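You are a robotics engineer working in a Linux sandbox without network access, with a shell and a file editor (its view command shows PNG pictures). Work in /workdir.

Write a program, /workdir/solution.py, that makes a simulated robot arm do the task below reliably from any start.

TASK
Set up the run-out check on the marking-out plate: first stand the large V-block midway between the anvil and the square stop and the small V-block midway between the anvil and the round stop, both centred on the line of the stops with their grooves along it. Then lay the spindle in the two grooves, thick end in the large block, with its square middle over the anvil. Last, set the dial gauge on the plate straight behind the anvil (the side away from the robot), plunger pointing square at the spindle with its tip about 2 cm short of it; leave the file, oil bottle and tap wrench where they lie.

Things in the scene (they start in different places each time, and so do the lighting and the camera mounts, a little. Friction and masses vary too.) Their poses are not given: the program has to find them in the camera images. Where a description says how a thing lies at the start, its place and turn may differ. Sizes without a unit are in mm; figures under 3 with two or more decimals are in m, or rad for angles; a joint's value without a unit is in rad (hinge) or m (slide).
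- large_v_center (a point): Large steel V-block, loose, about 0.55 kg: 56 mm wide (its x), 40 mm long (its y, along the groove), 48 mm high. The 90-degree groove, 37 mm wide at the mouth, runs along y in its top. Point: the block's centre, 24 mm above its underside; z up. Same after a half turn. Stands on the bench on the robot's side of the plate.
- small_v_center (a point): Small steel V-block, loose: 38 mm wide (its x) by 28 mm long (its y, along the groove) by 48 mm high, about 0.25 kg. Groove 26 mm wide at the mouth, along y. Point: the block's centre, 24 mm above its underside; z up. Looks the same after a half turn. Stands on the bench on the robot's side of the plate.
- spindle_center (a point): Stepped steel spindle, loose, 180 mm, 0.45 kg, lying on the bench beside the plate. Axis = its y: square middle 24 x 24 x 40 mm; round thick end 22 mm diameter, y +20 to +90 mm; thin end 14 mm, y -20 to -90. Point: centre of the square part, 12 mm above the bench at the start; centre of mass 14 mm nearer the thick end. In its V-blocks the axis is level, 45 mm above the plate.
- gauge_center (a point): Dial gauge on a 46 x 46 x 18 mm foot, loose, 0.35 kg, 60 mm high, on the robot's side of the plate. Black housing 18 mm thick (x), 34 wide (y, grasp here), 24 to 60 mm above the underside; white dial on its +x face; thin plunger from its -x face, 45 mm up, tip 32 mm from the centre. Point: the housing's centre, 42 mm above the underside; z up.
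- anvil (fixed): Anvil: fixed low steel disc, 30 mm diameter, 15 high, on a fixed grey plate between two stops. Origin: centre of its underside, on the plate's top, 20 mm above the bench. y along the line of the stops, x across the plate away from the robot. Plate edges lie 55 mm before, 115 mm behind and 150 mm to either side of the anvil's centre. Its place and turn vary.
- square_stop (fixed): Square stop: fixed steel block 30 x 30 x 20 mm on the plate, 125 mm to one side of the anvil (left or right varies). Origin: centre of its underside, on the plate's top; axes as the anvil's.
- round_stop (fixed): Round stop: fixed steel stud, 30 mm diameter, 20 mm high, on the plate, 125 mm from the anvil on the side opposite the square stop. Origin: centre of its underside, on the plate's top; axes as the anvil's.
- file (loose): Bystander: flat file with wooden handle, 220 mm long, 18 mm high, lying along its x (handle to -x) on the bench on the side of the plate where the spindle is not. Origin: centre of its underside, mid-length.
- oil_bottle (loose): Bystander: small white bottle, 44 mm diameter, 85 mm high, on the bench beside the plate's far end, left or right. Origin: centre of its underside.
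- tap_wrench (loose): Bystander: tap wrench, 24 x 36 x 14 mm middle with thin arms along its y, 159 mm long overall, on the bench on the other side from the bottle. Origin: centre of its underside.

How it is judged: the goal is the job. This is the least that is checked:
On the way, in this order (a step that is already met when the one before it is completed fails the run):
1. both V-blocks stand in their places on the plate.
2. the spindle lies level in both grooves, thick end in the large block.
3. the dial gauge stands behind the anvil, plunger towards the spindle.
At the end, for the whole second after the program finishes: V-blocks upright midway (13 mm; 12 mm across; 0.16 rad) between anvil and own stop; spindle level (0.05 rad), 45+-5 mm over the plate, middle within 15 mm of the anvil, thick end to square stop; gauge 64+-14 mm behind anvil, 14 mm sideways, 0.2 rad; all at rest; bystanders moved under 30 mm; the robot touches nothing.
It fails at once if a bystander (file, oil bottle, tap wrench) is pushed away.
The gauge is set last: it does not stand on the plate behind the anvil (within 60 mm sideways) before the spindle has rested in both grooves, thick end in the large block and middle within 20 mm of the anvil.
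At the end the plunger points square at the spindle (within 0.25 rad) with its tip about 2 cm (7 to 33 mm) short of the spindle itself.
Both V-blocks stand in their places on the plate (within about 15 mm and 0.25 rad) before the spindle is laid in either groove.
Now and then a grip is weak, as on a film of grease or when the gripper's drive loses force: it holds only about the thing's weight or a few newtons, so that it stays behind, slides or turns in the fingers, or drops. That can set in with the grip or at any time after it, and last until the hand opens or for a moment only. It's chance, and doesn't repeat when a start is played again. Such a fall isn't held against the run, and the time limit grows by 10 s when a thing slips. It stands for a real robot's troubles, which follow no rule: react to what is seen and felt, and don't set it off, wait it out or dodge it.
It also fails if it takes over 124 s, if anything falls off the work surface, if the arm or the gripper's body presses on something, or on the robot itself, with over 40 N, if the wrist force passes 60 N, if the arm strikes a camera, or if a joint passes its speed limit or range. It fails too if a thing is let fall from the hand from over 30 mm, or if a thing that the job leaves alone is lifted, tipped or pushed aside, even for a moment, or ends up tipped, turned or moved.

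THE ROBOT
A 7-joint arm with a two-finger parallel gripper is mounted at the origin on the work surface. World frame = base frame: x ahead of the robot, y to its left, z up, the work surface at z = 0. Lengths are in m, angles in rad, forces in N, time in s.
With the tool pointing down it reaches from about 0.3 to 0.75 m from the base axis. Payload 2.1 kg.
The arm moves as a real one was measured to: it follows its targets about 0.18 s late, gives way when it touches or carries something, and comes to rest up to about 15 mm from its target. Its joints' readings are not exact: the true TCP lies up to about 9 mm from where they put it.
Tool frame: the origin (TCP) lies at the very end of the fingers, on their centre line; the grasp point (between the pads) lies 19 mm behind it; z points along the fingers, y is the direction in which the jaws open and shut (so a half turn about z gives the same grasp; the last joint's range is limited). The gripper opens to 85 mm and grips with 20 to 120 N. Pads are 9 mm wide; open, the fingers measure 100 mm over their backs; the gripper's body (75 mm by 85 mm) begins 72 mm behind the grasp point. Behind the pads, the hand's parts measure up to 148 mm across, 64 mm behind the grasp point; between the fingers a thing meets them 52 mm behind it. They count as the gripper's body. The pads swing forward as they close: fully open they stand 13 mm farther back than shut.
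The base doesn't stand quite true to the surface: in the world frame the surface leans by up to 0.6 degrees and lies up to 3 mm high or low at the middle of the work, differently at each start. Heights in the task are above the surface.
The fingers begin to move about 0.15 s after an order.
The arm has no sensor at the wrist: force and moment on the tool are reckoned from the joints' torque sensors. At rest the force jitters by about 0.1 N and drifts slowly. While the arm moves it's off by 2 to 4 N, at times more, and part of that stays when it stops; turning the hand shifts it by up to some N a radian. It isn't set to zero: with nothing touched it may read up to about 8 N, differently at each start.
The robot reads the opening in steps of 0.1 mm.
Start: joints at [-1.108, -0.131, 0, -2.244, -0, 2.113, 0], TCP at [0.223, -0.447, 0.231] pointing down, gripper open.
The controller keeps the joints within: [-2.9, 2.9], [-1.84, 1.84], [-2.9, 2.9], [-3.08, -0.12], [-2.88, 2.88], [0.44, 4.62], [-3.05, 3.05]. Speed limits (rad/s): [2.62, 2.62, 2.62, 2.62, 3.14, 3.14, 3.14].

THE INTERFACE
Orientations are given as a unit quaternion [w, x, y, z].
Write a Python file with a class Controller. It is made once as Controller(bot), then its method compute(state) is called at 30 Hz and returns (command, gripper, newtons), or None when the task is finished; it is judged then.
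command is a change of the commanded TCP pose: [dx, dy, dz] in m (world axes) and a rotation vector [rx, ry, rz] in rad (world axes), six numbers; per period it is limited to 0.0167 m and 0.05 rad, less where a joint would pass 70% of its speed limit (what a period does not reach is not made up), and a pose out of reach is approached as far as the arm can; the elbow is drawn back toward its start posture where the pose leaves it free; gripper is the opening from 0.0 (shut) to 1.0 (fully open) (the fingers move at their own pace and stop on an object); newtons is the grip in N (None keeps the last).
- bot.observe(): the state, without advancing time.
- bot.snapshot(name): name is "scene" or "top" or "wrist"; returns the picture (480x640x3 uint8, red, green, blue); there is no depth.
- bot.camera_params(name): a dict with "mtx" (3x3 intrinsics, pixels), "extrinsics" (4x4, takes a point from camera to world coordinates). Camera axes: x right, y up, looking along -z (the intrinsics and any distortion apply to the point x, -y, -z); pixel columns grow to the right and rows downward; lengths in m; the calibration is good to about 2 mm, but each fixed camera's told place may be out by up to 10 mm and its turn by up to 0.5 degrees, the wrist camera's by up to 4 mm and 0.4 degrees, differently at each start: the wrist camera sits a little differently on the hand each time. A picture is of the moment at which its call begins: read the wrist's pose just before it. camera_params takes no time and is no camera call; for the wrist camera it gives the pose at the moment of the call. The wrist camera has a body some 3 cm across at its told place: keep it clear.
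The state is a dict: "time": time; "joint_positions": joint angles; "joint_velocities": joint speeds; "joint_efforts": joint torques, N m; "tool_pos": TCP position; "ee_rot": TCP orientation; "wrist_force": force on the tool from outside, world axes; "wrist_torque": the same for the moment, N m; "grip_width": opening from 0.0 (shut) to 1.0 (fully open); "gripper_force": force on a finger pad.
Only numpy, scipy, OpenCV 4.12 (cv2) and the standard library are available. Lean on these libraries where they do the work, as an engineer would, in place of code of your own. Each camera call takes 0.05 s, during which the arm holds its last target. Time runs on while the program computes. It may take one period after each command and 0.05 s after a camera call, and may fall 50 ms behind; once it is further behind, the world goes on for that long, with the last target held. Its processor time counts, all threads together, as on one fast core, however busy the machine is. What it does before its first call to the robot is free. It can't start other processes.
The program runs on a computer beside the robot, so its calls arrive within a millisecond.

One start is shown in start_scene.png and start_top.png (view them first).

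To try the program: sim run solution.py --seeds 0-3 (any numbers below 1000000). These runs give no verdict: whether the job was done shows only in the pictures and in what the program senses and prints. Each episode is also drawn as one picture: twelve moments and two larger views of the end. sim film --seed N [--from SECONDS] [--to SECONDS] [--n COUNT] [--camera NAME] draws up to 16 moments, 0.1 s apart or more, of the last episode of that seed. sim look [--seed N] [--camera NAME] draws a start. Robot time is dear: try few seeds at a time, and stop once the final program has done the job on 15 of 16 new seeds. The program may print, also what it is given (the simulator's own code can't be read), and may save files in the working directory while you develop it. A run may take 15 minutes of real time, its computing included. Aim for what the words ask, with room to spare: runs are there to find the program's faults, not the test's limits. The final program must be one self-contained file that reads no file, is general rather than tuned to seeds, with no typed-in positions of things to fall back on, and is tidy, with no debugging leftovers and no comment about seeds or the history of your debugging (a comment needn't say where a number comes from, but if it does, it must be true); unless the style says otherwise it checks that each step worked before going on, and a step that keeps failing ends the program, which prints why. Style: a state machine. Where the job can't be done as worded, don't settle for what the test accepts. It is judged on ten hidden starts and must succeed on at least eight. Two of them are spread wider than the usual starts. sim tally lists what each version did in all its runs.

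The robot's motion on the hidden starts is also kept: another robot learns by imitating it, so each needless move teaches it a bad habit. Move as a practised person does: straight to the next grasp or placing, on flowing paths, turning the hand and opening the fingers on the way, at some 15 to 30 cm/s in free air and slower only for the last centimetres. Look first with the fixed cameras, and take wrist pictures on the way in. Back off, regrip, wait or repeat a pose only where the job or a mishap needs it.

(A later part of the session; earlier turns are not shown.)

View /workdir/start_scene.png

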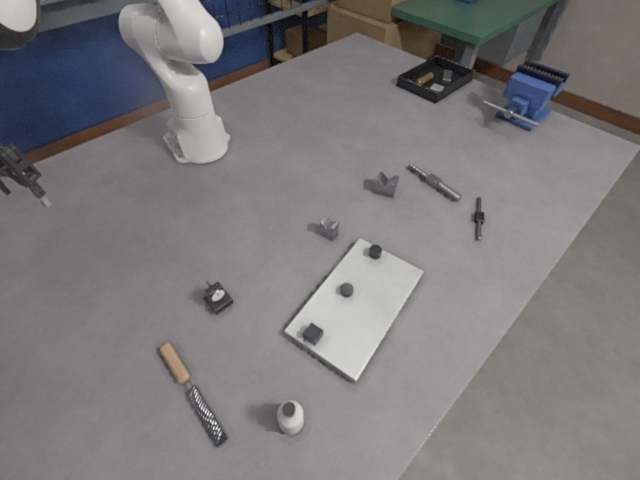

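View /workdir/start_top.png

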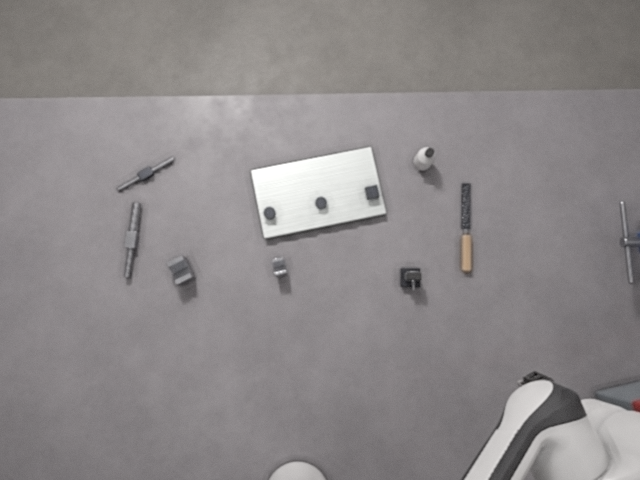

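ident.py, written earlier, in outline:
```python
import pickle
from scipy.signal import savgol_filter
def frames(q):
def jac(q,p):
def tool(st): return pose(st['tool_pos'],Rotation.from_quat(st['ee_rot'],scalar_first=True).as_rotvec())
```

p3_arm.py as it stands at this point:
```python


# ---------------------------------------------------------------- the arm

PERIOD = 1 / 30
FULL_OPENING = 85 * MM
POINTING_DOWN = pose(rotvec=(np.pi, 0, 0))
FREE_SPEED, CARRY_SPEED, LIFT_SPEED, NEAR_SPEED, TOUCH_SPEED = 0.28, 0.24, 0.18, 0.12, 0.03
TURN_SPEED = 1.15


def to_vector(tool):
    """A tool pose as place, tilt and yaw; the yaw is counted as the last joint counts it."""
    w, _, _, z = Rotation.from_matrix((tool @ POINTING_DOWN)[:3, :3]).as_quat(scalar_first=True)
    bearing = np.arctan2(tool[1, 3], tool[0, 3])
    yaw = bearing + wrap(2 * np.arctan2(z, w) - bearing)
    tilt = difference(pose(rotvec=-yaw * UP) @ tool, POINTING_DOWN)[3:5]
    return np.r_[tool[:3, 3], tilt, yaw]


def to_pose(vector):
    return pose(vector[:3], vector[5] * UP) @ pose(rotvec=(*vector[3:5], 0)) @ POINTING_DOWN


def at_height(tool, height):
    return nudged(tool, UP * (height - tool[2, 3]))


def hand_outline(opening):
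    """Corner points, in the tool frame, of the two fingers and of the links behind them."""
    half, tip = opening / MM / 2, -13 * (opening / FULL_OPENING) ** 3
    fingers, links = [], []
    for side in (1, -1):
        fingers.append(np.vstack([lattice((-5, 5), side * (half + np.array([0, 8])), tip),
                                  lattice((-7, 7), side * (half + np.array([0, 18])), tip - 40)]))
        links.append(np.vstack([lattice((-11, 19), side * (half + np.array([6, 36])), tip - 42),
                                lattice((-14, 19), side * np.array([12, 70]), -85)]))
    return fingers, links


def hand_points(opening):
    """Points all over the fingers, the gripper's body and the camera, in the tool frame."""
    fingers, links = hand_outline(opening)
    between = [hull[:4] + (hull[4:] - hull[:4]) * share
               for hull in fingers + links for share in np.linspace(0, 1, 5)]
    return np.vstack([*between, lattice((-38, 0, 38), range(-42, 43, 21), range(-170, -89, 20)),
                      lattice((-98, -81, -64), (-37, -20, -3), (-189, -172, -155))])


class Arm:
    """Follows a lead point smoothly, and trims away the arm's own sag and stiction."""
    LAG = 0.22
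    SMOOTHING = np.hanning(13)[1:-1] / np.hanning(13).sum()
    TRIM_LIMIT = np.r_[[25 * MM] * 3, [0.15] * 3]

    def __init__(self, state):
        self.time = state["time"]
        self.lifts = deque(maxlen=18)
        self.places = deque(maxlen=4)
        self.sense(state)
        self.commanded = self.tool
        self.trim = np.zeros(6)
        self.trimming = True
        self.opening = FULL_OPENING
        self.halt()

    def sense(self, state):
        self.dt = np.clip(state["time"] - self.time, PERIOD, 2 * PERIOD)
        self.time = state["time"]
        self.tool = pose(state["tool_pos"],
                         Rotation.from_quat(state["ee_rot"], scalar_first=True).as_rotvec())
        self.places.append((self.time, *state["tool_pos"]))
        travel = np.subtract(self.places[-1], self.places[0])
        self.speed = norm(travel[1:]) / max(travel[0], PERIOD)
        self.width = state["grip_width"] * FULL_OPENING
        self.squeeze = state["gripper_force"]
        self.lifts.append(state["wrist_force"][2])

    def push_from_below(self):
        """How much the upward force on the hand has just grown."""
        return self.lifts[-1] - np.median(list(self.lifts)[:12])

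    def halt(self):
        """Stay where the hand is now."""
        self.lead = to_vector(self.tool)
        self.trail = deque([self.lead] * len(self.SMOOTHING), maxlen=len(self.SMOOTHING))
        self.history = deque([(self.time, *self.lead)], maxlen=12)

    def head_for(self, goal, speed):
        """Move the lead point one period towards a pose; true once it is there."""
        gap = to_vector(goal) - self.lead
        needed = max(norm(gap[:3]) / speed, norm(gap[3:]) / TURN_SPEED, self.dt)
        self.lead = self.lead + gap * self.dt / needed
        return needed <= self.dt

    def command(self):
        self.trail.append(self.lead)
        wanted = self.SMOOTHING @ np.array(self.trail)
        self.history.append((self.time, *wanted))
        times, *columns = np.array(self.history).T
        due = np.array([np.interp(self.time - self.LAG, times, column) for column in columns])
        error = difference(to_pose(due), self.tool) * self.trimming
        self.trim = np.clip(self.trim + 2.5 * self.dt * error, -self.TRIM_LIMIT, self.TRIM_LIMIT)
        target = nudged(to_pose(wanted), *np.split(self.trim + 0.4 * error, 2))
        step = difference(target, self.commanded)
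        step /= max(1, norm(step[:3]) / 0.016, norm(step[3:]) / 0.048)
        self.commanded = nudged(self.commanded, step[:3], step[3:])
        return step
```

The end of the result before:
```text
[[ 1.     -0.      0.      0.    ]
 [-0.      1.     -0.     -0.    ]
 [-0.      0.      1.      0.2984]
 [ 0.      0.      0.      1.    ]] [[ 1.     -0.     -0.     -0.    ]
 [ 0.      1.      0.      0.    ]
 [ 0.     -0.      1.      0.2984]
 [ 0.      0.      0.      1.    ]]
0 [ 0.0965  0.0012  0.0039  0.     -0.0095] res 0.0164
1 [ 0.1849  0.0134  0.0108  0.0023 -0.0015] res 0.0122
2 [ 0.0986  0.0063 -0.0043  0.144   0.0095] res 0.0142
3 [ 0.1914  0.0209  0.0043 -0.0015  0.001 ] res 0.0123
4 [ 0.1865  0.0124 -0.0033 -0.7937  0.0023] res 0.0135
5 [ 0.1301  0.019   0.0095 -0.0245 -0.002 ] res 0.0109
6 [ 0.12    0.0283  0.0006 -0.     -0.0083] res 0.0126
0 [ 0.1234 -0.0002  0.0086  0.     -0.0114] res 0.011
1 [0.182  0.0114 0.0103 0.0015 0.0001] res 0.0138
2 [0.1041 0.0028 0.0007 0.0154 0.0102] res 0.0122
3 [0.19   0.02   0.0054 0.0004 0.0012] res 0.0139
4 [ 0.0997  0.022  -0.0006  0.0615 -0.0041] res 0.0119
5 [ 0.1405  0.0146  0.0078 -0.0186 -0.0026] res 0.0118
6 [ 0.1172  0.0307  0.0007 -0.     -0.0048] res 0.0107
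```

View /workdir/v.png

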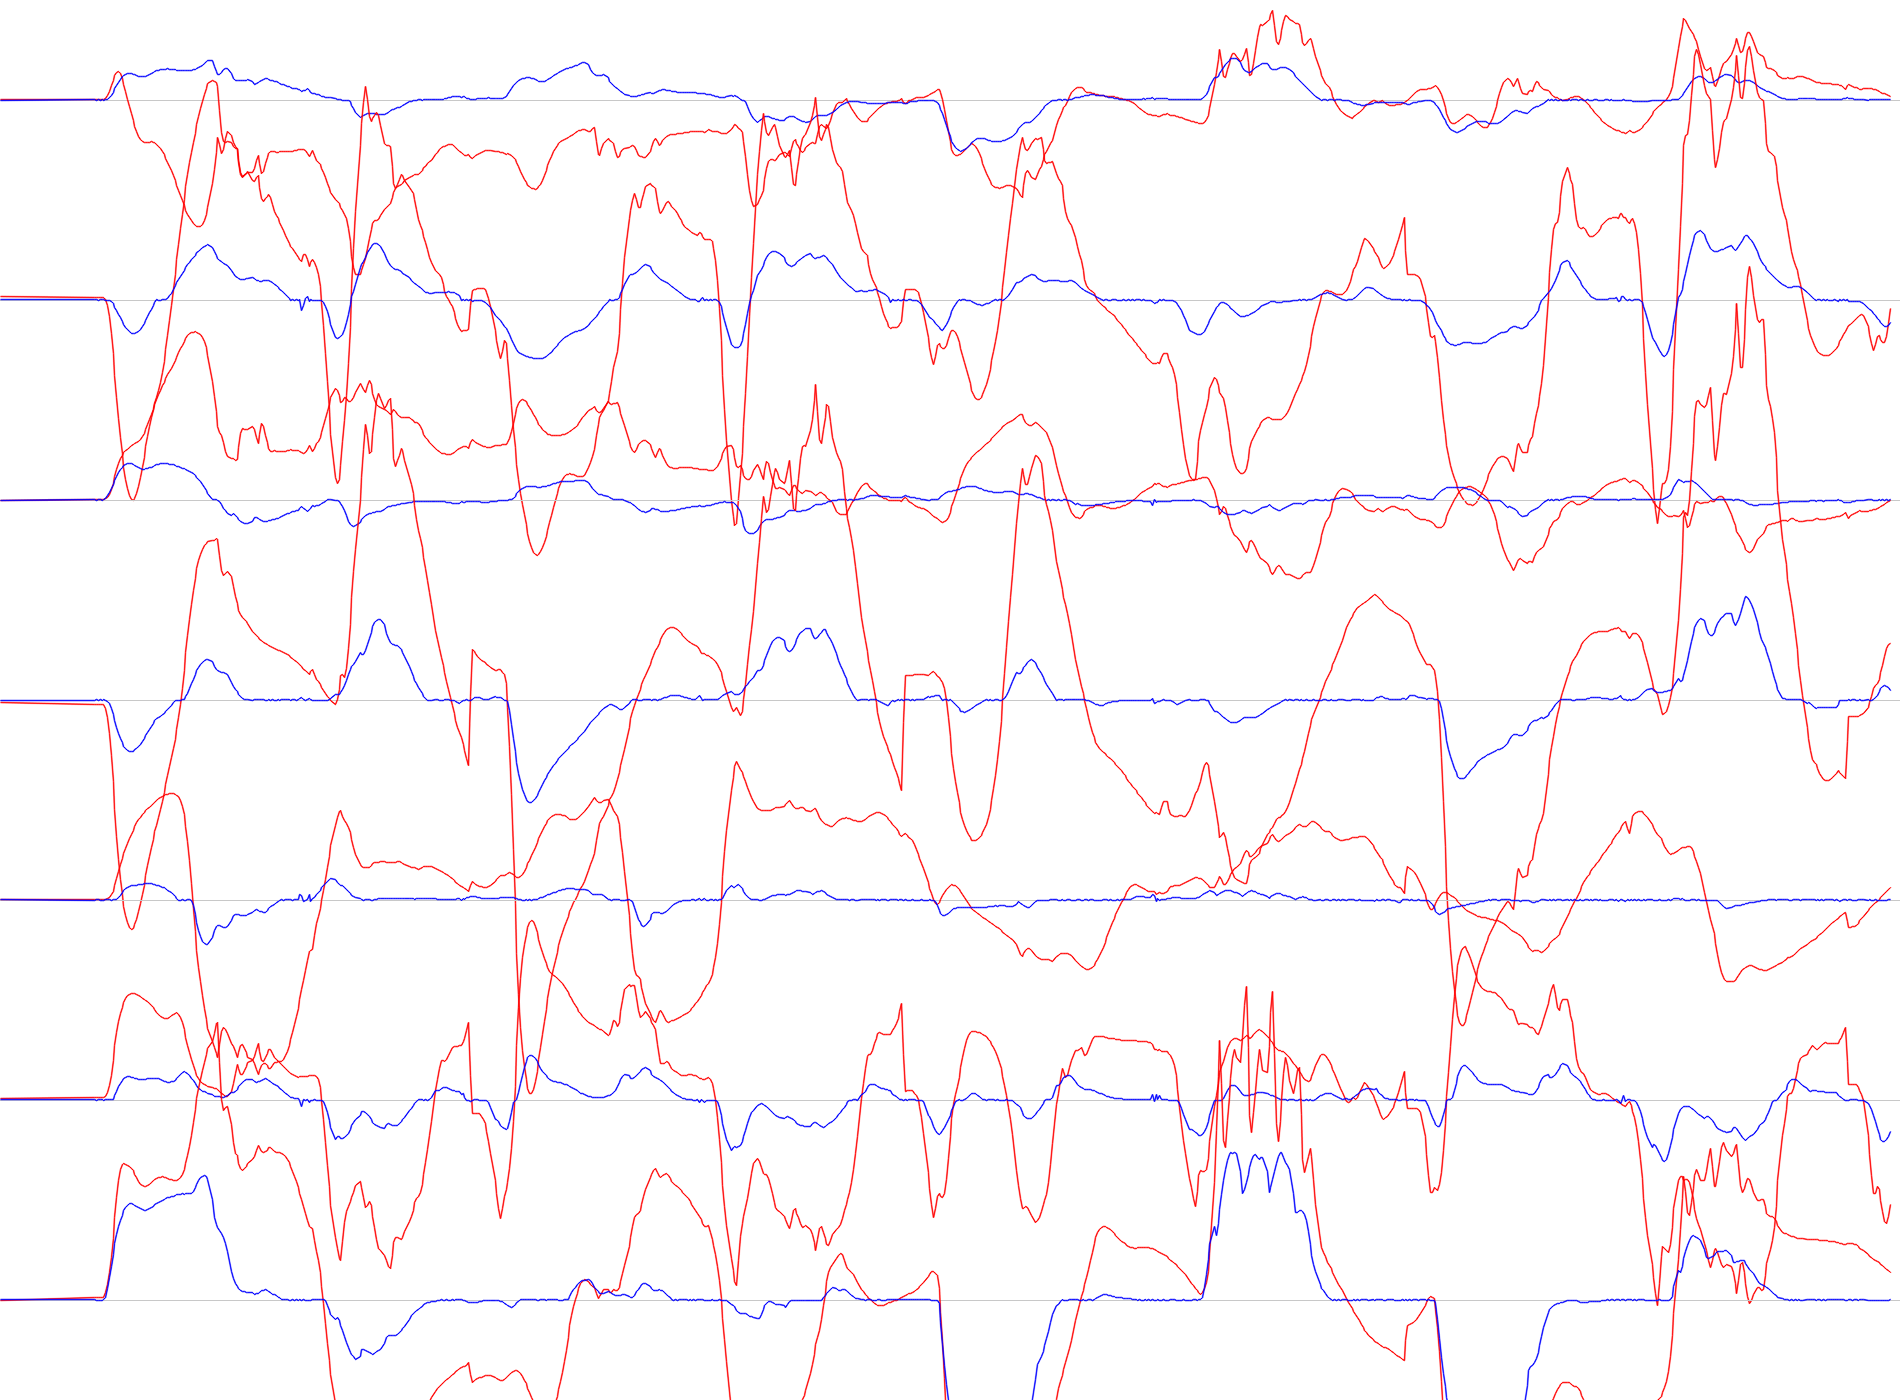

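```bash
cd /workdir; cat > ident2.py <<'E'
from ident import *
from scipy.optimize import least_squares
W={'large V-block':5.4,'small V-block':2.45,'spindle':4.4,'dial gauge':3.4}
D=[]
for fn in ('data/run0.pkl','data/run1.pkl'):
    log,T,Q,V,QC,off=load(fn)
    A=np.gradient(V,T,axis=0)
    Jt=np.array([jac(q,l['st']['tool_pos']) for q,l in zip(Q,log)]);Jf=np.array([jac(q,(frames(q)[-1]@pose((0,0,.107)))[:3,3]) for q in Q])
    w=np.array([W[l['part']] if l['state'] in('carry','set_down') else 0 for l in log])
    ok=np.array([l['state'] in('reach','set_down','carry') for l in log])&(norm(V,axis=1)>.1)&np.array([l['st']['tool_pos'][2]>.045 for l in log])
    D.append((T,Q,V,QC,A,Jt,Jf,w,ok))
def zoh(T,QC,t):
    g=np.arange(0,T[-1]+1,.002);z=QC[np.searchsorted(T,g,'right')-1];z=gaussian_filter1d(z,10,axis=0)
    return np.array([np.interp(t,g,z[:,j]) for j in range(7)]).T
from scipy.ndimage import gaussian_filter1d
Kq=np.array([40,30,50,25,35,25,10.]);Dq=np.array([4,6,5,5,3,2,1.])
for J_ in 'ft':
 for Kx,Kr in ((750,15),(400,15)):
  for d in (0.02,.05,.08,.11):
    tau=[];B=[]
    for T,Q,V,QC,A,Jt,Jf,w,ok in D:
        J=Jf if J_=='f' else Jt
        K=np.einsum('nij,i,nik->njk',J,[Kx]*3+[Kr]*3,J)+np.diag(Kq);Dm=np.einsum('nij,i,nik->njk',J,[37]*3+[2]*3,J)+np.diag(Dq)
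        e=zoh(T,QC,T-d)-Q
        tau.append((np.einsum('njk,nk->nj',K,e)-np.einsum('njk,nk->nj',Dm,V)-Jt[:,2]*w[:,None])[ok])
        B.append(np.stack([np.sign(V),V,A,np.einsum('nij,nik,nk->nj',Jf[:,:3],Jf[:,:3],A),np.einsum('njk,nk->nj',Dm,V)],-1)[ok])
    tau=np.vstack(tau);B=np.vstack(B);cs=[];rs=[]
    for j in range(7):
        m=abs(B[:,j,1])>.03;c=np.linalg.lstsq(B[m,j],tau[m,j],rcond=None)[0];cs.append(c);rs.append(np.std(B[m,j]@c-tau[m,j]))
    print(J_,Kx,d,np.array(rs).round(2),'fric',np.array(cs)[:,0].round(2),'v',np.array(cs)[:,1].round(1),'D',np.array(cs)[:,4].round(2))
E
OMP_NUM_THREADS=1 python3 ident2.py
```

```text
f 750 0.02 [1.7  1.38 2.25 1.16 0.47 0.43 0.19] fric [ 1.26  1.95 -1.32  1.91  1.11  0.3   0.56] v [ 8.4 -9.6 -0.5 -4.5  0.6 -2.9  0.3] D [1.24 1.72 2.22 1.83 0.46 2.1  0.5 ]
f 750 0.05 [1.28 1.01 1.82 0.82 0.44 0.36 0.13] fric [ 1.06  1.65 -1.04  1.82  1.05  0.33  0.54] v [ 6.9 -8.2 -0.5 -3.8  0.7 -2.6  0.3] D [0.85 1.47 1.66 1.46 0.19 1.69 0.27]
f 750 0.08 [1.14 0.88 1.53 0.68 0.43 0.32 0.14] fric [ 0.89  1.41 -0.75  1.75  1.02  0.36  0.53] v [ 5.2 -6.6 -0.3 -3.   0.8 -2.3  0.3] D [ 0.47  1.15  1.09  1.07 -0.08  1.26  0.03]
f 750 0.11 [1.18 0.93 1.35 0.66 0.43 0.28 0.16] fric [ 0.77  1.21 -0.45  1.69  0.99  0.38  0.52] v [ 3.1 -4.7 -0.1 -2.   0.7 -2.   0.2] D [ 0.08  0.77  0.51  0.65 -0.34  0.8  -0.2 ]
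f 400 0.02 [0.86 0.65 1.01 0.51 0.41 0.12 0.19] fric [ 0.68  1.64 -0.02  1.31  1.06  0.4   0.56] v [0.8 0.1 2.8 0.7 1.7 1.1 0.3] D [0.49 0.19 0.67 0.38 0.3  0.29 0.5 ]
f 400 0.05 [0.7  0.41 0.9  0.29 0.4  0.1  0.13] fric [0.56 1.46 0.04 1.25 1.01 0.4  0.54] v [0.5 0.5 2.3 0.8 1.7 1.  0.3] D [0.23 0.07 0.37 0.18 0.06 0.08 0.27]
f 400 0.08 [0.71 0.37 0.87 0.26 0.4  0.09 0.14] fric [0.47 1.31 0.1  1.21 0.98 0.4  0.53] v [-0.   0.9  1.9  0.9  1.6  0.9  0.3] D [-0.01 -0.08  0.07 -0.03 -0.18 -0.15  0.03]
f 400 0.11 [0.79 0.46 0.88 0.31 0.42 0.1  0.16] fric [0.4  1.19 0.18 1.17 0.96 0.4  0.52] v [-0.7  1.5  1.5  1.1  1.2  0.8  0.2] D [-0.27 -0.27 -0.24 -0.25 -0.42 -0.41 -0.2 ]
t 750 0.02 [2.34 1.76 2.81 1.43 1.1  1.3  0.19] fric [ 0.95  0.96 -1.35  2.52  0.96  0.59  0.56] v [  6.7 -14.3   1.5   2.3  -3.   -3.7   0.3] D [1.36 2.   2.13 1.33 1.54 3.84 0.5 ]
t 750 0.05 [1.92 1.4  2.39 1.08 0.92 1.15 0.13] fric [ 0.75  0.71 -1.08  2.4   0.95  0.63  0.54] v [  5.6 -12.1   2.2   2.4  -2.1  -3.5   0.3] D [0.93 1.7  1.54 1.   1.08 3.28 0.27]
t 750 0.08 [1.68 1.25 2.1  0.99 0.79 1.06 0.14] fric [ 0.58  0.5  -0.79  2.3   0.96  0.68  0.53] v [ 4.3 -9.8  2.8  2.6 -1.4 -3.3  0.3] D [0.51 1.35 0.94 0.65 0.62 2.71 0.03]
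t 750 0.11 [1.57 1.25 1.9  1.03 0.69 1.   0.16] fric [ 0.44  0.32 -0.48  2.22  0.99  0.72  0.52] v [ 2.8 -7.4  3.4  3.  -0.9 -3.1  0.2] D [ 0.09  0.95  0.34  0.27  0.16  2.12 -0.2 ]
t 400 0.02 [0.98 0.73 1.3  0.64 0.55 0.56 0.19] fric [ 0.49  1.1  -0.05  1.62  1.05  0.52  0.56] v [ 0.6 -3.1  4.2  4.5  1.3  0.4  0.3] D [0.51 0.38 0.6  0.13 0.56 1.37 0.5 ]
t 400 0.05 [0.8  0.49 1.17 0.42 0.5  0.49 0.13] fric [0.38 0.94 0.01 1.55 1.02 0.53 0.54] v [ 0.4 -2.3  4.   4.2  1.4  0.3  0.3] D [ 0.25  0.24  0.29 -0.05  0.28  1.08  0.27]
t 400 0.08 [0.76 0.43 1.12 0.42 0.48 0.45 0.14] fric [0.29 0.82 0.07 1.49 1.   0.54 0.53] v [ 0.1 -1.5  3.8  4.   1.3  0.2  0.3] D [-0.02  0.06 -0.02 -0.24 -0.01  0.78  0.03]
t 400 0.11 [0.79 0.5  1.11 0.49 0.49 0.43 0.16] fric [0.21 0.7  0.15 1.45 1.   0.56 0.52] v [-0.4 -0.6  3.5  3.9  1.1  0.   0.2] D [-0.29 -0.14 -0.33 -0.44 -0.29  0.46 -0.2 ]
```

```bash
cd /workdir; python3 show.py 1 p 7 10.2; python3 show.py 1 n 19 44 | grep -v "load .* [SG] "; python3 show.py 1 l 8.3 9.3 3
```

View /workdir/m.png

```text
21.62 plate 31 p1 0.48 [665.3  96.4  18.1] yaw 0.195 up 0.00 tool [603.3  76.2  93.8] 
22.11 plate 32 p1 0.45 [672.8  92.   18.1] yaw 0.200 up 0.00 tool [671.1  39.9  87.7] 
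22.59 plate 33 p1 0.45 [672.8  92.4  17.2] yaw 0.205 up 0.00 tool [680.9  34.3  64.5] 
23.07 plate 34 p1 0.40 [672.5  92.8  17.5] yaw 0.202 up 0.00 tool [688.4  31.3  53.1] 
23.86 part 35 S 0.79 [687.7  34.5  48.7] yaw 0.194 up 0.02 tool [693.8  34.2  40.4] 
25.21 part 36 P 1.23 [594.1 378.7   8.6] yaw -1.362 up 0.00 tool [615.7 277.8 100.4] 0.19
25.59 part 37 P 1.16 [596.  378.8  10.4] yaw -1.363 up 0.00 tool [598.2 343.4 101.7] 0.37
25.94 part 38 P 1.28 [597.4 378.4   9.2] yaw -1.368 up 0.00 tool [604.8 377.6  91.9] 0.52
26.32 part 39 P 1.21 [597.3 379.1   8.9] yaw -1.369 up 0.00 tool [608.9 378.1  50.1] 0.98
27.81 load 40 P 0.83 0.83 0.83 [-16.1   2.1  -4.1] yaw -1.371 up 0.00 tool [612.5 383.3   9.4] 1.41
28.29 load 41 P 0.87 0.74 0.87 [-14.5   2.7  -3.6] yaw -1.303 up 0.28 tool [615.9 376.5 103. ] 1.41
29.98 part 42 P 1.08 [598.  377.5  10.2] yaw -1.378 up 0.01 tool [613.4 384.1   9.3] 1.41
31.62 load 43 P 0.90 0.90 0.85 [-15.6   2.   -5.6] yaw -1.378 up 0.01 tool [612.9 381.9  11.5] 2.13
32.08 load 44 P 0.80 0.80 0.86 [-15.9   1.9  -6.2] yaw -1.356 up 0.01 tool [612.8 377.4  98.7] 2.13
32.56 load 45 P 0.70 0.70 0.79 [-16.2   1.9  -6.8] yaw -0.903 up 0.01 tool [630.2 290.4  92.5] 2.13
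32.56 plate 45 p1 0.48 [678.4  98.2  17.5] yaw 0.199 up 0.00 tool [630.2 290.4  92.5] 
33.04 load 46 P 0.65 0.45 0.65 [-19.9   2.2  -6.3] yaw -0.339 up 0.56 tool [645.3 207.9 103.5] 2.13
33.04 plate 46 p1 0.49 [674.5  98.4  18.7] yaw 0.196 up 0.00 tool [645.3 207.9 103.5] 
33.49 load 47 P 0.74 0.49 0.74 [-9.4  2.5  3.6] yaw 0.076 up 0.20 tool [663.2 133.7 101.2] 2.13
33.98 load 48 P 0.62 0.62 0.67 [-9.1  2.5  4. ] yaw 0.222 up 0.07 tool [662.6 121.7 101.5] 2.13
34.46 load 49 P 0.69 0.69 0.61 [-8.6  2.5  4.6] yaw 0.224 up 0.01 tool [673.5 103.5  97.8] 2.13
34.94 load 50 P 0.68 0.68 0.73 [-8.4  2.6  5.2] yaw 0.228 up 0.00 tool [673.  108.3  86.6] 2.13
35.89 part 51 P 1.01 [679.2  92.6  68.9] yaw 0.227 up 0.06 tool [674.3 107.3  74.5] 2.13
37.01 part 52 G 0.69 [530.9  85.7  39.9] yaw -0.279 up 0.00 tool [621.3  93.8 103.8] 
37.36 part 53 G 0.77 [531.4  84.2  37. ] yaw -0.290 up 0.00 tool [593.9  89.7 110. ] 
37.71 part 54 G 0.73 [532.6  83.1  37.3] yaw -0.292 up 0.00 tool [566.2  86.2 106.3] 
38.06 part 55 G 0.72 [532.4  81.6  36.1] yaw -0.289 up 0.00 tool [539.6  85.7 107.4] 
38.44 part 56 G 0.76 [532.   83.6  37.4] yaw -0.273 up 0.00 tool [525.1  82.6  86.9] 
40.61 plate 58 p1 0.67 [670.6  99.8  19.9] yaw 0.204 up 0.00 tool [537.2  85.6 119.8] 
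41.06 plate 59 p1 0.70 [670.3  96.9  20.6] yaw 0.202 up 0.00 tool [600.6  95.4 139.3] 
41.54 plate 60 p1 0.60 [669.8  95.1  21.2] yaw 0.194 up 0.00 tool [706.9 110.7 128.8] 
41.99 plate 61 p1 0.64 [669.6  94.9  21.3] yaw 0.193 up 0.00 tool [734.  110.9 107.9] 
43.59 part 63 G 0.78 [734.5 106.8  58.9] yaw 0.183 up 0.01 tool [736.2 109.7  50.5] 
8.39 set_down [651.6 146.4  51.2] lead [651.7 152.4  31.9] trim [12.1 -0.8  7.1] F [-1.3 -3.2 -4.1] push -0.1 w 53.3 g 89 cpu 0
8.49 set_down [652.  147.6  43.6] lead [652.4 153.   29.1] trim [11.4 -0.2  7.1] F [-0.8 -3.1 -4.1] push -0.3 w 53.3 g 89 cpu 42
8.64 set_down [652.3 149.2  35.9] lead [652.8 154.1  25.3] trim [10.8  0.6  7.2] F [-2.4 -2.5 -1. ] push 3.0 w 53.3 g 90 cpu 0
8.74 set_down [653.4 149.7  36. ] lead [653.1 155.   22.4] trim [10.3  1.1  6.7] F [-2.4 -3.3 -0.9] push 3.2 w 53.3 g 90 cpu 0
8.84 set_down [653.9 149.9  35.9] lead [653.5 155.8  19.5] trim [9.8 1.7 5.8] F [-2.7 -3.5  0.3] push 4.5 w 53.3 g 90 cpu 0
8.94 set_down [654.3 150.4  35.7] lead [653.8 156.6  16.7] trim [9.3 2.4 4.2] F [-3.4 -4.3  2.6] push 6.7 w 53.3 g 90 cpu 0
9.04 set_down [654.9 151.1  35.5] lead [654.1 157.5  13.8] trim [8.8 3.2 1.8] F [-3.6 -4.7  5. ] push 8.8 w 53.3 g 91 cpu 0
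9.14 release [655.5 151.9  35.3] lead [655.5 151.9  35.3] trim [ 8.5  3.7 -0.2] F [-3.8 -5.7  8.7] push 9.7 w 53.3 g 91 cpu 0
9.24 release [656.3 152.6  35.4] lead [655.5 151.9  35.3] trim [ 8.5  3.7 -0.2] F [-3.6 -4.1  3.8] push 3.0 w 53.3 g 91 cpu 0
```

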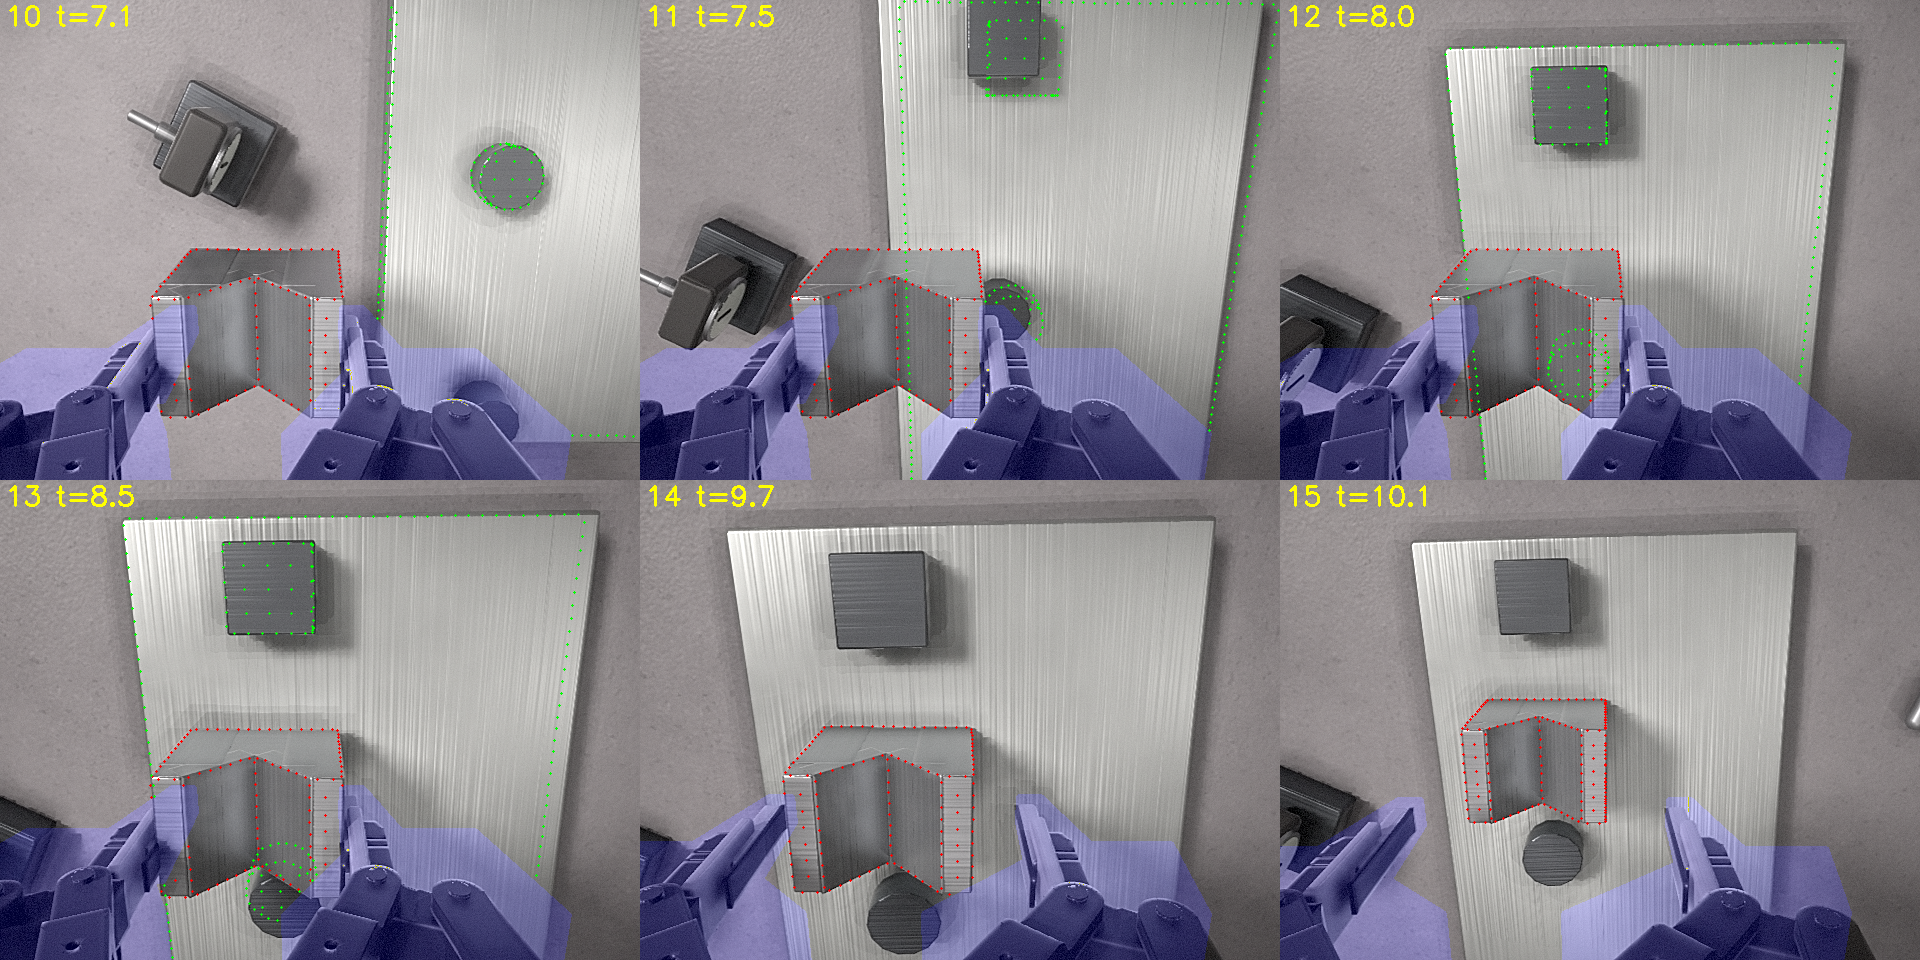

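```bash
cd /workdir; python3 show.py 1 p 27.7 36; cp data/run0.pkl data/old0.pkl; cp data/run1.pkl data/old1.pkl
```

View /workdir/m.png

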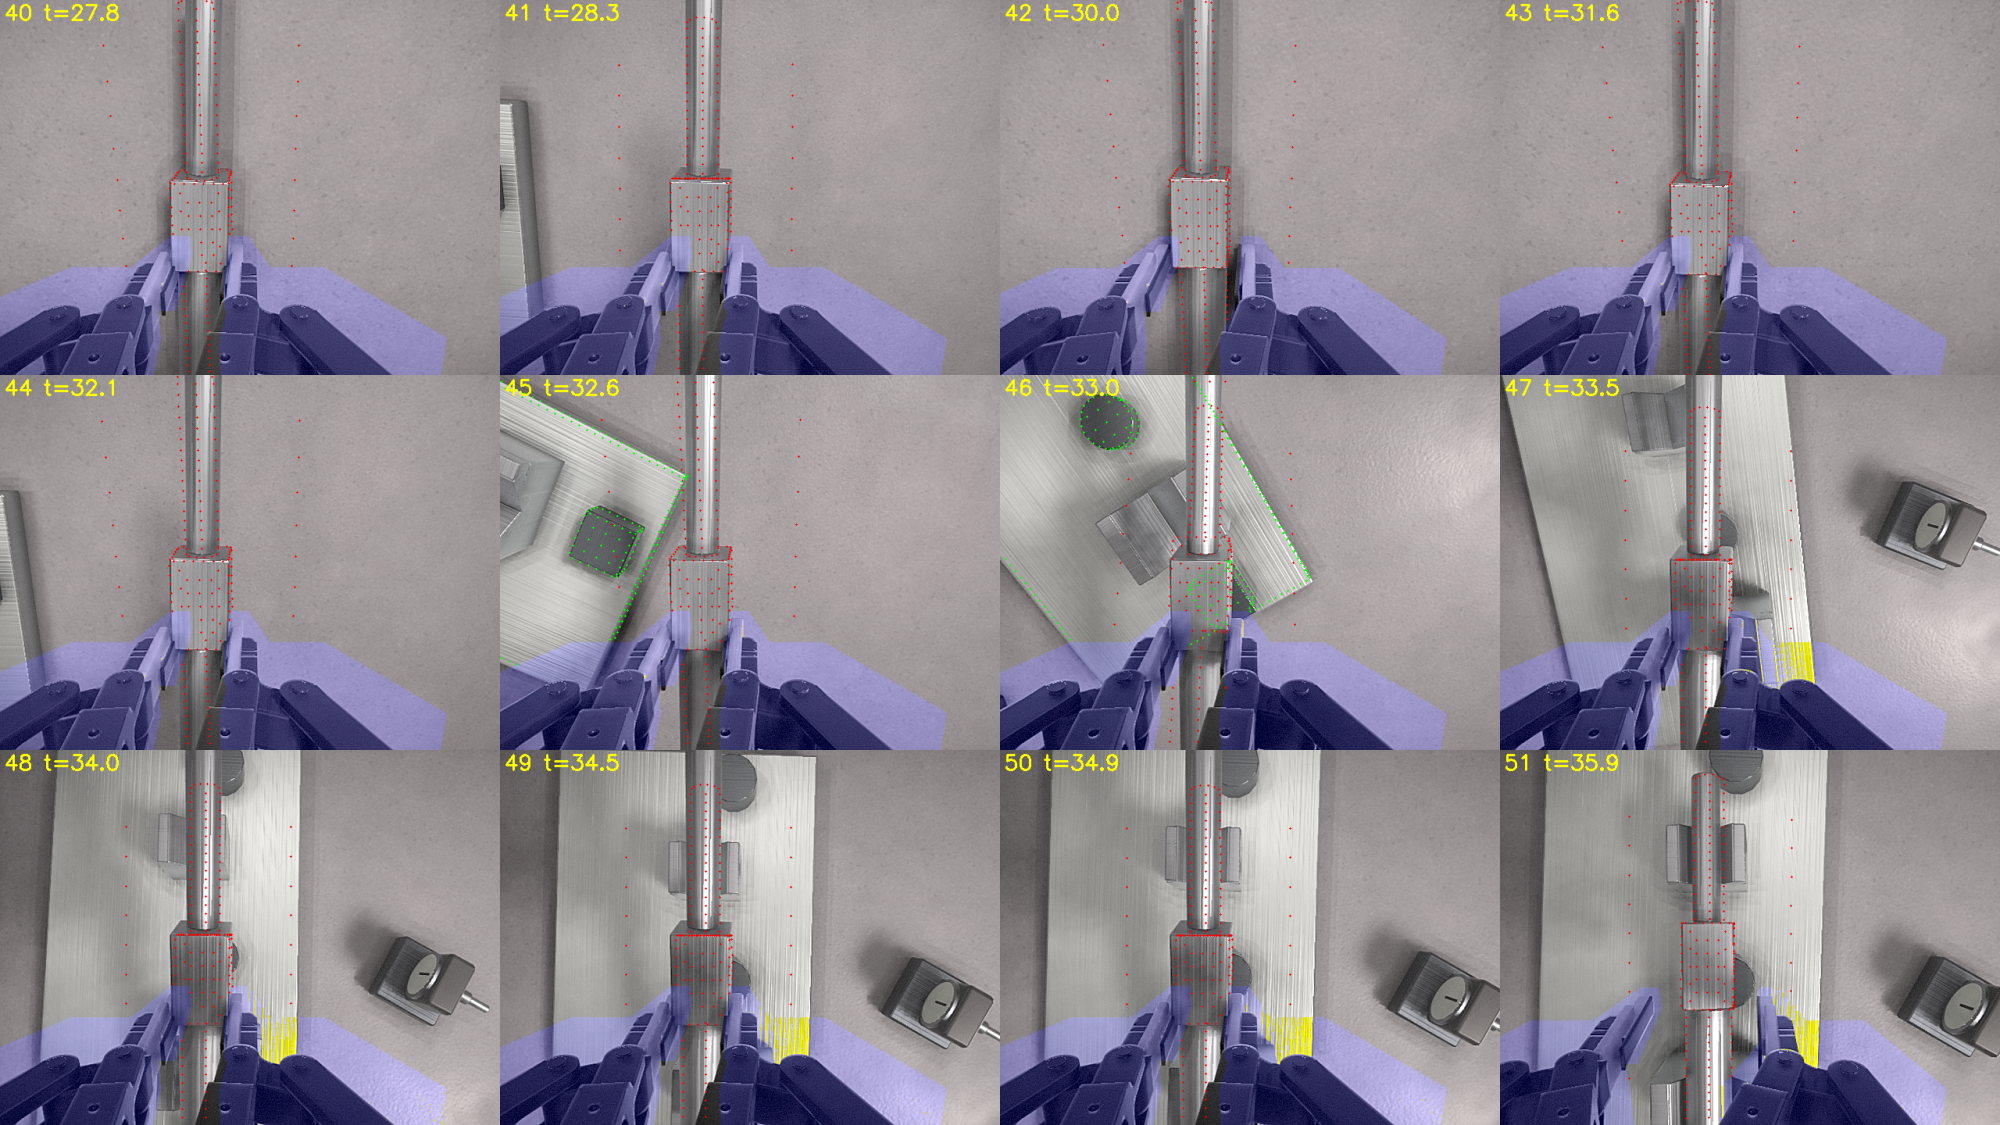

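```bash
cd /workdir; python3 - <<'E'
s=open('p3_arm.py').read()
s=s[:s.index('class Arm')]+'''def jacobians(joints):
    """How the flange and the TCP move with each joint."""
    frame, origins, axes = np.eye(4), [], []
    for (reach, rise, quarter_turns), angle in zip(LINKS, joints):
        frame = frame @ pose((reach, 0, 0), (quarter_turns * np.pi / 2, 0, 0))
        frame = frame @ pose((0, 0, rise), angle * UP)
        origins.append(frame[:3, 3])
        axes.append(frame[:3, 2])
    return [np.c_[np.cross(axes, origins[-1] + length * axes[-1] - origins), axes].T
            for length in (0.107, 0.298)]


class Timeline:
    """Recent values of a vector, to be read back at any time."""

    def __init__(self, time, value):
        self.rows = deque([(time - PERIOD, *value)], maxlen=24)

    def add(self, time, value):
        self.rows.append((time, *value))

    def at(self, times):
        known, *columns = np.array(self.rows).T
        return np.array([np.interp(times, known, column) for column in columns])


class Arm:
    """Follows a lead point smoothly, making up for the arm's drag, friction and sag."""
    LAG = 0.19
    SMOOTHING = np.hanning(16)[1:-1] / np.hanning(16).sum()
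    TRIM_LIMIT = np.r_[[20 * MM] * 3, [0.15] * 3]
    # A spring-and-damper model of the arm, checked against its logged motion.
    JOINT_SPRING, FLANGE_SPRING = np.diag([40, 30, 50, 25, 35, 25, 10]), np.diag([400] * 3 + [15] * 3)
    JOINT_DAMPER, FLANGE_DAMPER = np.diag([4, 7, 6, 6, 4, 3, 1.3]), np.diag([37] * 3 + [2] * 3)
    FRICTION = np.array([0.5, 1.3, 0.5, 1.2, 0.9, 0.4, 0.5])
    DAMPER_LAG = 0.12
    KI, KP, SOFT = 1.5, 0.3, 0.03

    def __init__(self, state):
        self.time = state["time"]
        self.lifts = deque(maxlen=30)
        self.places = deque(maxlen=4)
        self.sense(state)
        self.commanded = self.tool
        self.trim = np.zeros(6)
        self.trimming = True
        self.opening = FULL_OPENING
        self.load = self.borne = 0.0        # the weight in the hand, and the share made up for
        self.halt()

    def sense(self, state):
        if state["time"] > self.time or not self.places:
            self.dt = np.clip(state["time"] - self.time, PERIOD, 3 * PERIOD)
            self.lifts.append(state["wrist_force"][2])
            self.places.append((state["time"], *state["tool_pos"]))
        self.time, self.joints = state["time"], state["joint_positions"]
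        self.tool = pose(state["tool_pos"],
                         Rotation.from_quat(state["ee_rot"], scalar_first=True).as_rotvec())
        travel = np.subtract(self.places[-1], self.places[0])
        self.speed = norm(travel[1:]) / max(travel[0], PERIOD)
        self.width = state["grip_width"] * FULL_OPENING
        self.squeeze = state["gripper_force"]

    def push_from_below(self):
        """How much the upward force on the hand has grown within the last second."""
        return self.lifts[-1] - np.median(list(self.lifts)[:22])

    def halt(self):
        """Stay where the hand is now."""
        self.lead = to_vector(self.tool)
        self.leads, self.path = Timeline(self.time, self.lead), Timeline(self.time, self.lead)

    def head_for(self, goal, speed):
        """Move the lead point one period towards a pose; true once it is there."""
        gap = to_vector(goal) - self.lead
        needed = max(norm(gap[:3]) / speed, norm(gap[3:]) / TURN_SPEED, self.dt)
        self.lead = self.lead + gap * self.dt / needed
        return needed <= self.dt

    def give(self, velocity):
        """How far the arm would fall short of its target beyond its usual lag."""
        flange, tip = jacobians(self.joints)
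        rates = np.linalg.pinv(tip) @ velocity
        torque = ((self.JOINT_DAMPER + flange.T @ self.FLANGE_DAMPER @ flange) @ rates
                  + self.FRICTION * np.tanh(rates / self.SOFT) + tip[2] * self.borne)
        spring = self.JOINT_SPRING + flange.T @ self.FLANGE_SPRING @ flange
        return tip @ np.linalg.solve(spring, torque) - self.DAMPER_LAG * velocity

    def command(self):
        self.leads.add(self.time, self.lead)
        wanted = self.leads.at(self.time - PERIOD * np.arange(len(self.SMOOTHING))) @ self.SMOOTHING
        self.path.add(self.time, wanted)
        due, before, after = map(to_pose, self.path.at(self.time - np.array([self.LAG, 0.15, 0.05])).T)
        error = difference(due, self.tool) * self.trimming
        self.trim = np.clip(self.trim + self.KI * self.dt * error, -self.TRIM_LIMIT, self.TRIM_LIMIT)
        self.borne += np.clip(self.load - self.borne, -0.8, 0.8)
        ahead = self.give(difference(after, before) / 0.1) + self.trim + self.KP * error
        step = difference(nudged(to_pose(wanted), ahead[:3], ahead[3:]), self.commanded)
        step /= max(1, norm(step[:3]) / 0.016, norm(step[3:]) / 0.048)
        self.commanded = nudged(self.commanded, step[:3], step[3:])
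        return step
'''
s=s.replace("TURN_SPEED = 1.15\n","""TURN_SPEED = 1.15
LINKS = [(0, 0.333, 0), (0, 0, -1), (0, 0.316, 1), (0.0825, 0, 1), (-0.0825, 0.384, -1),
         (0, 0, 1), (0.088, 0, 1)]
""")
open('p3_arm.py','w').write(s)
E
cat > armsim.py <<'E'
from ident import *
exec(open('p3_arm.py').read())
MS=[4.97,.65,3.23,3.59,1.23,1.67,.74,1.1];CM=[(0,0,-.05),(0,-.03,0),(.028,.039,-.067),(-.053,.104,.027),(-.012,.041,-.038),(.06,-.014,-.01),(.01,0,.06),(0,0,.16)];IN=[.02,.015,.03,.025,.025,.004,.006,.003]
OFF=pose((0,0,.2984));Q0=np.array([-1.108,-.131,0,-2.244,0,2.113,0])
class Sim:
    def __init__(s,fr=1.,arm=.15,q=Q0):
        s.q=q.copy();s.v=np.zeros(7);s.qc=q.copy();s.C=frames(q)[-1]@OFF;s.t=0;s.h=[(-1,q.copy())];s.w=0;s.fr=fr*np.array([.5,1.35,.6,1.22,1.,.4,.53]);s.arm=arm
    def state(s):
        X=frames(s.q)[-1]@OFF
        return dict(time=s.t,joint_positions=s.q.copy(),tool_pos=X[:3,3],ee_rot=Rotation.from_matrix(X[:3,:3]).as_quat(scalar_first=True),wrist_force=np.zeros(3),grip_width=1,gripper_force=0)
    def cmd(s,c):
        s.C=nudged(s.C,c[:3],c[3:]);q=s.qc
        for i in range(2):
            X=frames(q)[-1]@OFF;J=jac(q,X[:3,3]);P=np.linalg.pinv(J);q=q+P@difference(s.C,X)+(i==0)*(np.eye(7)-P@J)@(Q0-q)*.02
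        s.qc=q;s.h.append((s.t,q));s.h=s.h[-8:]
    def run(s,T):
        n=max(1,round(T/.0042));dt=T/n
        for i in range(n):
          if i%8==0:
            F=frames(s.q);M=np.eye(7)*s.arm
            for k in range(8):
                f=F[min(k,6)];p=f[:3,:3]@CM[k]+f[:3,3];z=F[:,:3,2].copy();z[k+1:]=0;Jv=np.cross(z,p-F[:,:3,3]).T;M+=MS[k]*Jv.T@Jv+IN[k]*z@z.T
            Jf=jac(s.q,(F[-1]@pose((0,0,.107)))[:3,3]);Jt=jac(s.q,(F[-1]@OFF)[:3,3]);M+=s.w/9.8*Jt[:3].T@Jt[:3]
            K=Arm.JOINT_SPRING+Jf.T@Arm.FLANGE_SPRING@Jf;D=np.diag([4,6.8,6,5.9,4,2.9,1.3])+Jf.T@Arm.FLANGE_DAMPER@Jf
          qc=[q for t,q in s.h if t<=s.t-.075][-1]
          tau=K@(qc-s.q)-Jt[2]*s.w
          s.v=np.linalg.solve(M+dt*(D+np.diag(s.fr/(abs(s.v)+.002))),M@s.v+dt*tau);s.q=s.q+dt*s.v;s.t+=dt
def trial(fr=1,plot=False):
    S=Sim(fr);A=Arm(S.state());out=[];errs=[];tr=[];k=[0]
    def tick(pic=False):
        k[0]+=1
        if pic and k[0]%14==0: S.run(.05)
        S.cmd(A.command());S.run(1/30);A.sense(S.state());out.append((S.t,*A.tool[:3,3]));tr.append(A.path.at(A.time-A.LAG)[:3]-A.tool[:3,3])
    def ease(g,a,b): return A.head_for(g,np.clip(4*norm(g[:3,3]-A.lead[:3]),b,a))
    for i,(x,y,z,a) in enumerate(((.52,.02,.015,-1.96),(.66,-.18,.038,-1.75),(.385,.2,.015,-1.16),(.68,-.05,.038,-1.75),(.585,-.42,.008,.17),(.67,-.13,.06,-1.75),(.39,-.24,.03,.13),(.735,-.13,.05,-.18))):
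        g=to_pose(np.array([x,y,z,0,0,a]));h=.1;S.w=(4.5 if i%2 else 0);A.load=S.w*.9
        while A.lead[2]<h-1e-3: A.head_for(at_height(to_pose(A.lead),h),.18);tick(i%2)
        while not ease(at_height(g,h),.26,.11): tick(i%2)
        while A.tool[2,3]>z+.002 :
            if i%2: A.head_for(nudged(g,-.014*UP),np.clip(4*(A.lead[2]-z),.03,.12))
            else: ease(g,.12,.05)
            tick(True)
            if A.time>100: break
        errs.append(norm((A.tool-g)[:2,3])*1e3)
        if i%2:A.halt()
        for _ in range(8): tick()
    o=np.array(out);v=np.diff(o[:,1:],axis=0)/np.diff(o[:,0])[:,None];acc=np.diff(v,axis=0)/np.diff(o[1:,0])[:,None]
    if plot:
        im=np.full((400,1900,3),255,np.uint8);X=o[1:,0]/o[-1,0]*1890
        for y,c in ((norm(v,axis=1),(255,0,0)),(o[1:,3],(0,140,0))): cv2.polylines(im,[np.c_[X,400-y*1000].astype(np.int32)],False,c,1,cv2.LINE_AA)
        cv2.imwrite('v.png',im)
    return 'end err mean %.1f max %.1f track %.1f acc %.3f T %.1f'%(np.mean(errs),max(errs),np.sqrt(np.mean(np.square(tr))*3)*1e3,np.sqrt(np.mean(acc**2)*3),o[-1,0])
def job(p):
    Arm.KI,Arm.KP,Arm.LAG,Arm.DAMPER_LAG,Arm.SOFT=p
    return str(p)+' '+' | '.join(trial(f) for f in (.8,1.2))
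if __name__=='__main__':
    log=pickle.load(open('data/old0.pkl','rb'))[0];S=Sim();E=[]
    for a,b in zip(log[:-1],log[1:]):
        dt=b['st']['time']-a['st']['time'];S.w=5.4*(a['state'] in('carry','set_down') and a['st']['tool_pos'][2]>.02)
        if dt>.04:S.run(dt-1/30)
        S.cmd(a['cmd']);S.run(1/30);E.append(S.state()['tool_pos']-b['st']['tool_pos'])
        if S.t>12:break
    print('replay rms mm',np.sqrt(np.mean(np.square(E),0))*1e3)
    import multiprocessing as mp
    P=[(ki,kp,l,d,so) for ki,kp in((0.8,0),(1.5,.3),(1.5,.8),(2.5,.8)) for l,d in((.21,.12),(.17,.08)) for so in (.015,.04)]
    for r in mp.Pool(4).map(job,P): print(r)
E
OMP_NUM_THREADS=1 python3 armsim.py
```

```text
replay rms mm [1.5852 1.5894 1.6239]
(0.8, 0, 0.21, 0.12, 0.015) end err mean 1.4 max 3.0 track 4.4 acc 0.435 T 27.7 | end err mean 2.2 max 4.8 track 4.9 acc 0.426 T 28.1
(0.8, 0, 0.21, 0.12, 0.04) end err mean 1.5 max 2.5 track 4.4 acc 0.435 T 27.8 | end err mean 2.4 max 4.6 track 5.0 acc 0.431 T 28.1
(0.8, 0, 0.17, 0.08, 0.015) end err mean 1.6 max 2.5 track 6.3 acc 0.493 T 27.1 | end err mean 2.1 max 4.0 track 6.3 acc 0.478 T 27.4
(0.8, 0, 0.17, 0.08, 0.04) end err mean 1.5 max 2.1 track 6.4 acc 0.494 T 27.1 | end err mean 2.6 max 4.3 track 6.5 acc 0.482 T 27.4
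(1.5, 0.3, 0.21, 0.12, 0.015) end err mean 1.2 max 2.8 track 4.2 acc 0.465 T 27.8 | end err mean 1.5 max 3.1 track 4.7 acc 0.469 T 27.9
(1.5, 0.3, 0.21, 0.12, 0.04) end err mean 0.9 max 2.3 track 4.3 acc 0.470 T 27.8 | end err mean 1.7 max 3.0 track 4.8 acc 0.472 T 27.9
(1.5, 0.3, 0.17, 0.08, 0.015) end err mean 1.8 max 2.9 track 6.1 acc 0.541 T 27.0 | end err mean 1.2 max 3.1 track 6.1 acc 0.537 T 27.2
(1.5, 0.3, 0.17, 0.08, 0.04) end err mean 1.7 max 2.2 track 6.2 acc 0.546 T 27.1 | end err mean 1.4 max 2.9 track 6.2 acc 0.540 T 27.2
(1.5, 0.8, 0.21, 0.12, 0.015) end err mean 1.5 max 2.7 track 4.7 acc 0.575 T 28.4 | end err mean 1.5 max 3.1 track 4.8 acc 0.578 T 28.6
(1.5, 0.8, 0.21, 0.12, 0.04) end err mean 1.4 max 2.3 track 4.7 acc 0.578 T 28.5 | end err mean 1.5 max 3.2 track 4.9 acc 0.587 T 28.5
(1.5, 0.8, 0.17, 0.08, 0.015) end err mean 1.9 max 3.6 track 6.2 acc 0.669 T 27.6 | end err mean 2.4 max 5.8 track 6.4 acc 0.682 T 27.5
(1.5, 0.8, 0.17, 0.08, 0.04) end err mean 1.7 max 2.7 track 6.3 acc 0.683 T 27.6 | end err mean 1.5 max 3.1 track 6.9 acc 0.706 T 27.9
(2.5, 0.8, 0.21, 0.12, 0.015) end err mean 1.8 max 4.1 track 5.1 acc 0.599 T 28.6 | end err mean 1.5 max 3.3 track 5.4 acc 0.614 T 28.6
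(2.5, 0.8, 0.21, 0.12, 0.04) end err mean 1.6 max 2.8 track 5.1 acc 0.605 T 28.6 | end err mean 1.7 max 3.6 track 5.5 acc 0.623 T 28.6
(2.5, 0.8, 0.17, 0.08, 0.015) end err mean 2.0 max 5.3 track 7.2 acc 0.744 T 28.0 | end err mean 1.4 max 2.6 track 7.0 acc 0.721 T 27.7
(2.5, 0.8, 0.17, 0.08, 0.04) end err mean 2.1 max 4.8 track 7.4 acc 0.759 T 28.0 | end err mean 2.0 max 3.4 track 7.7 acc 0.775 T 28.0
```

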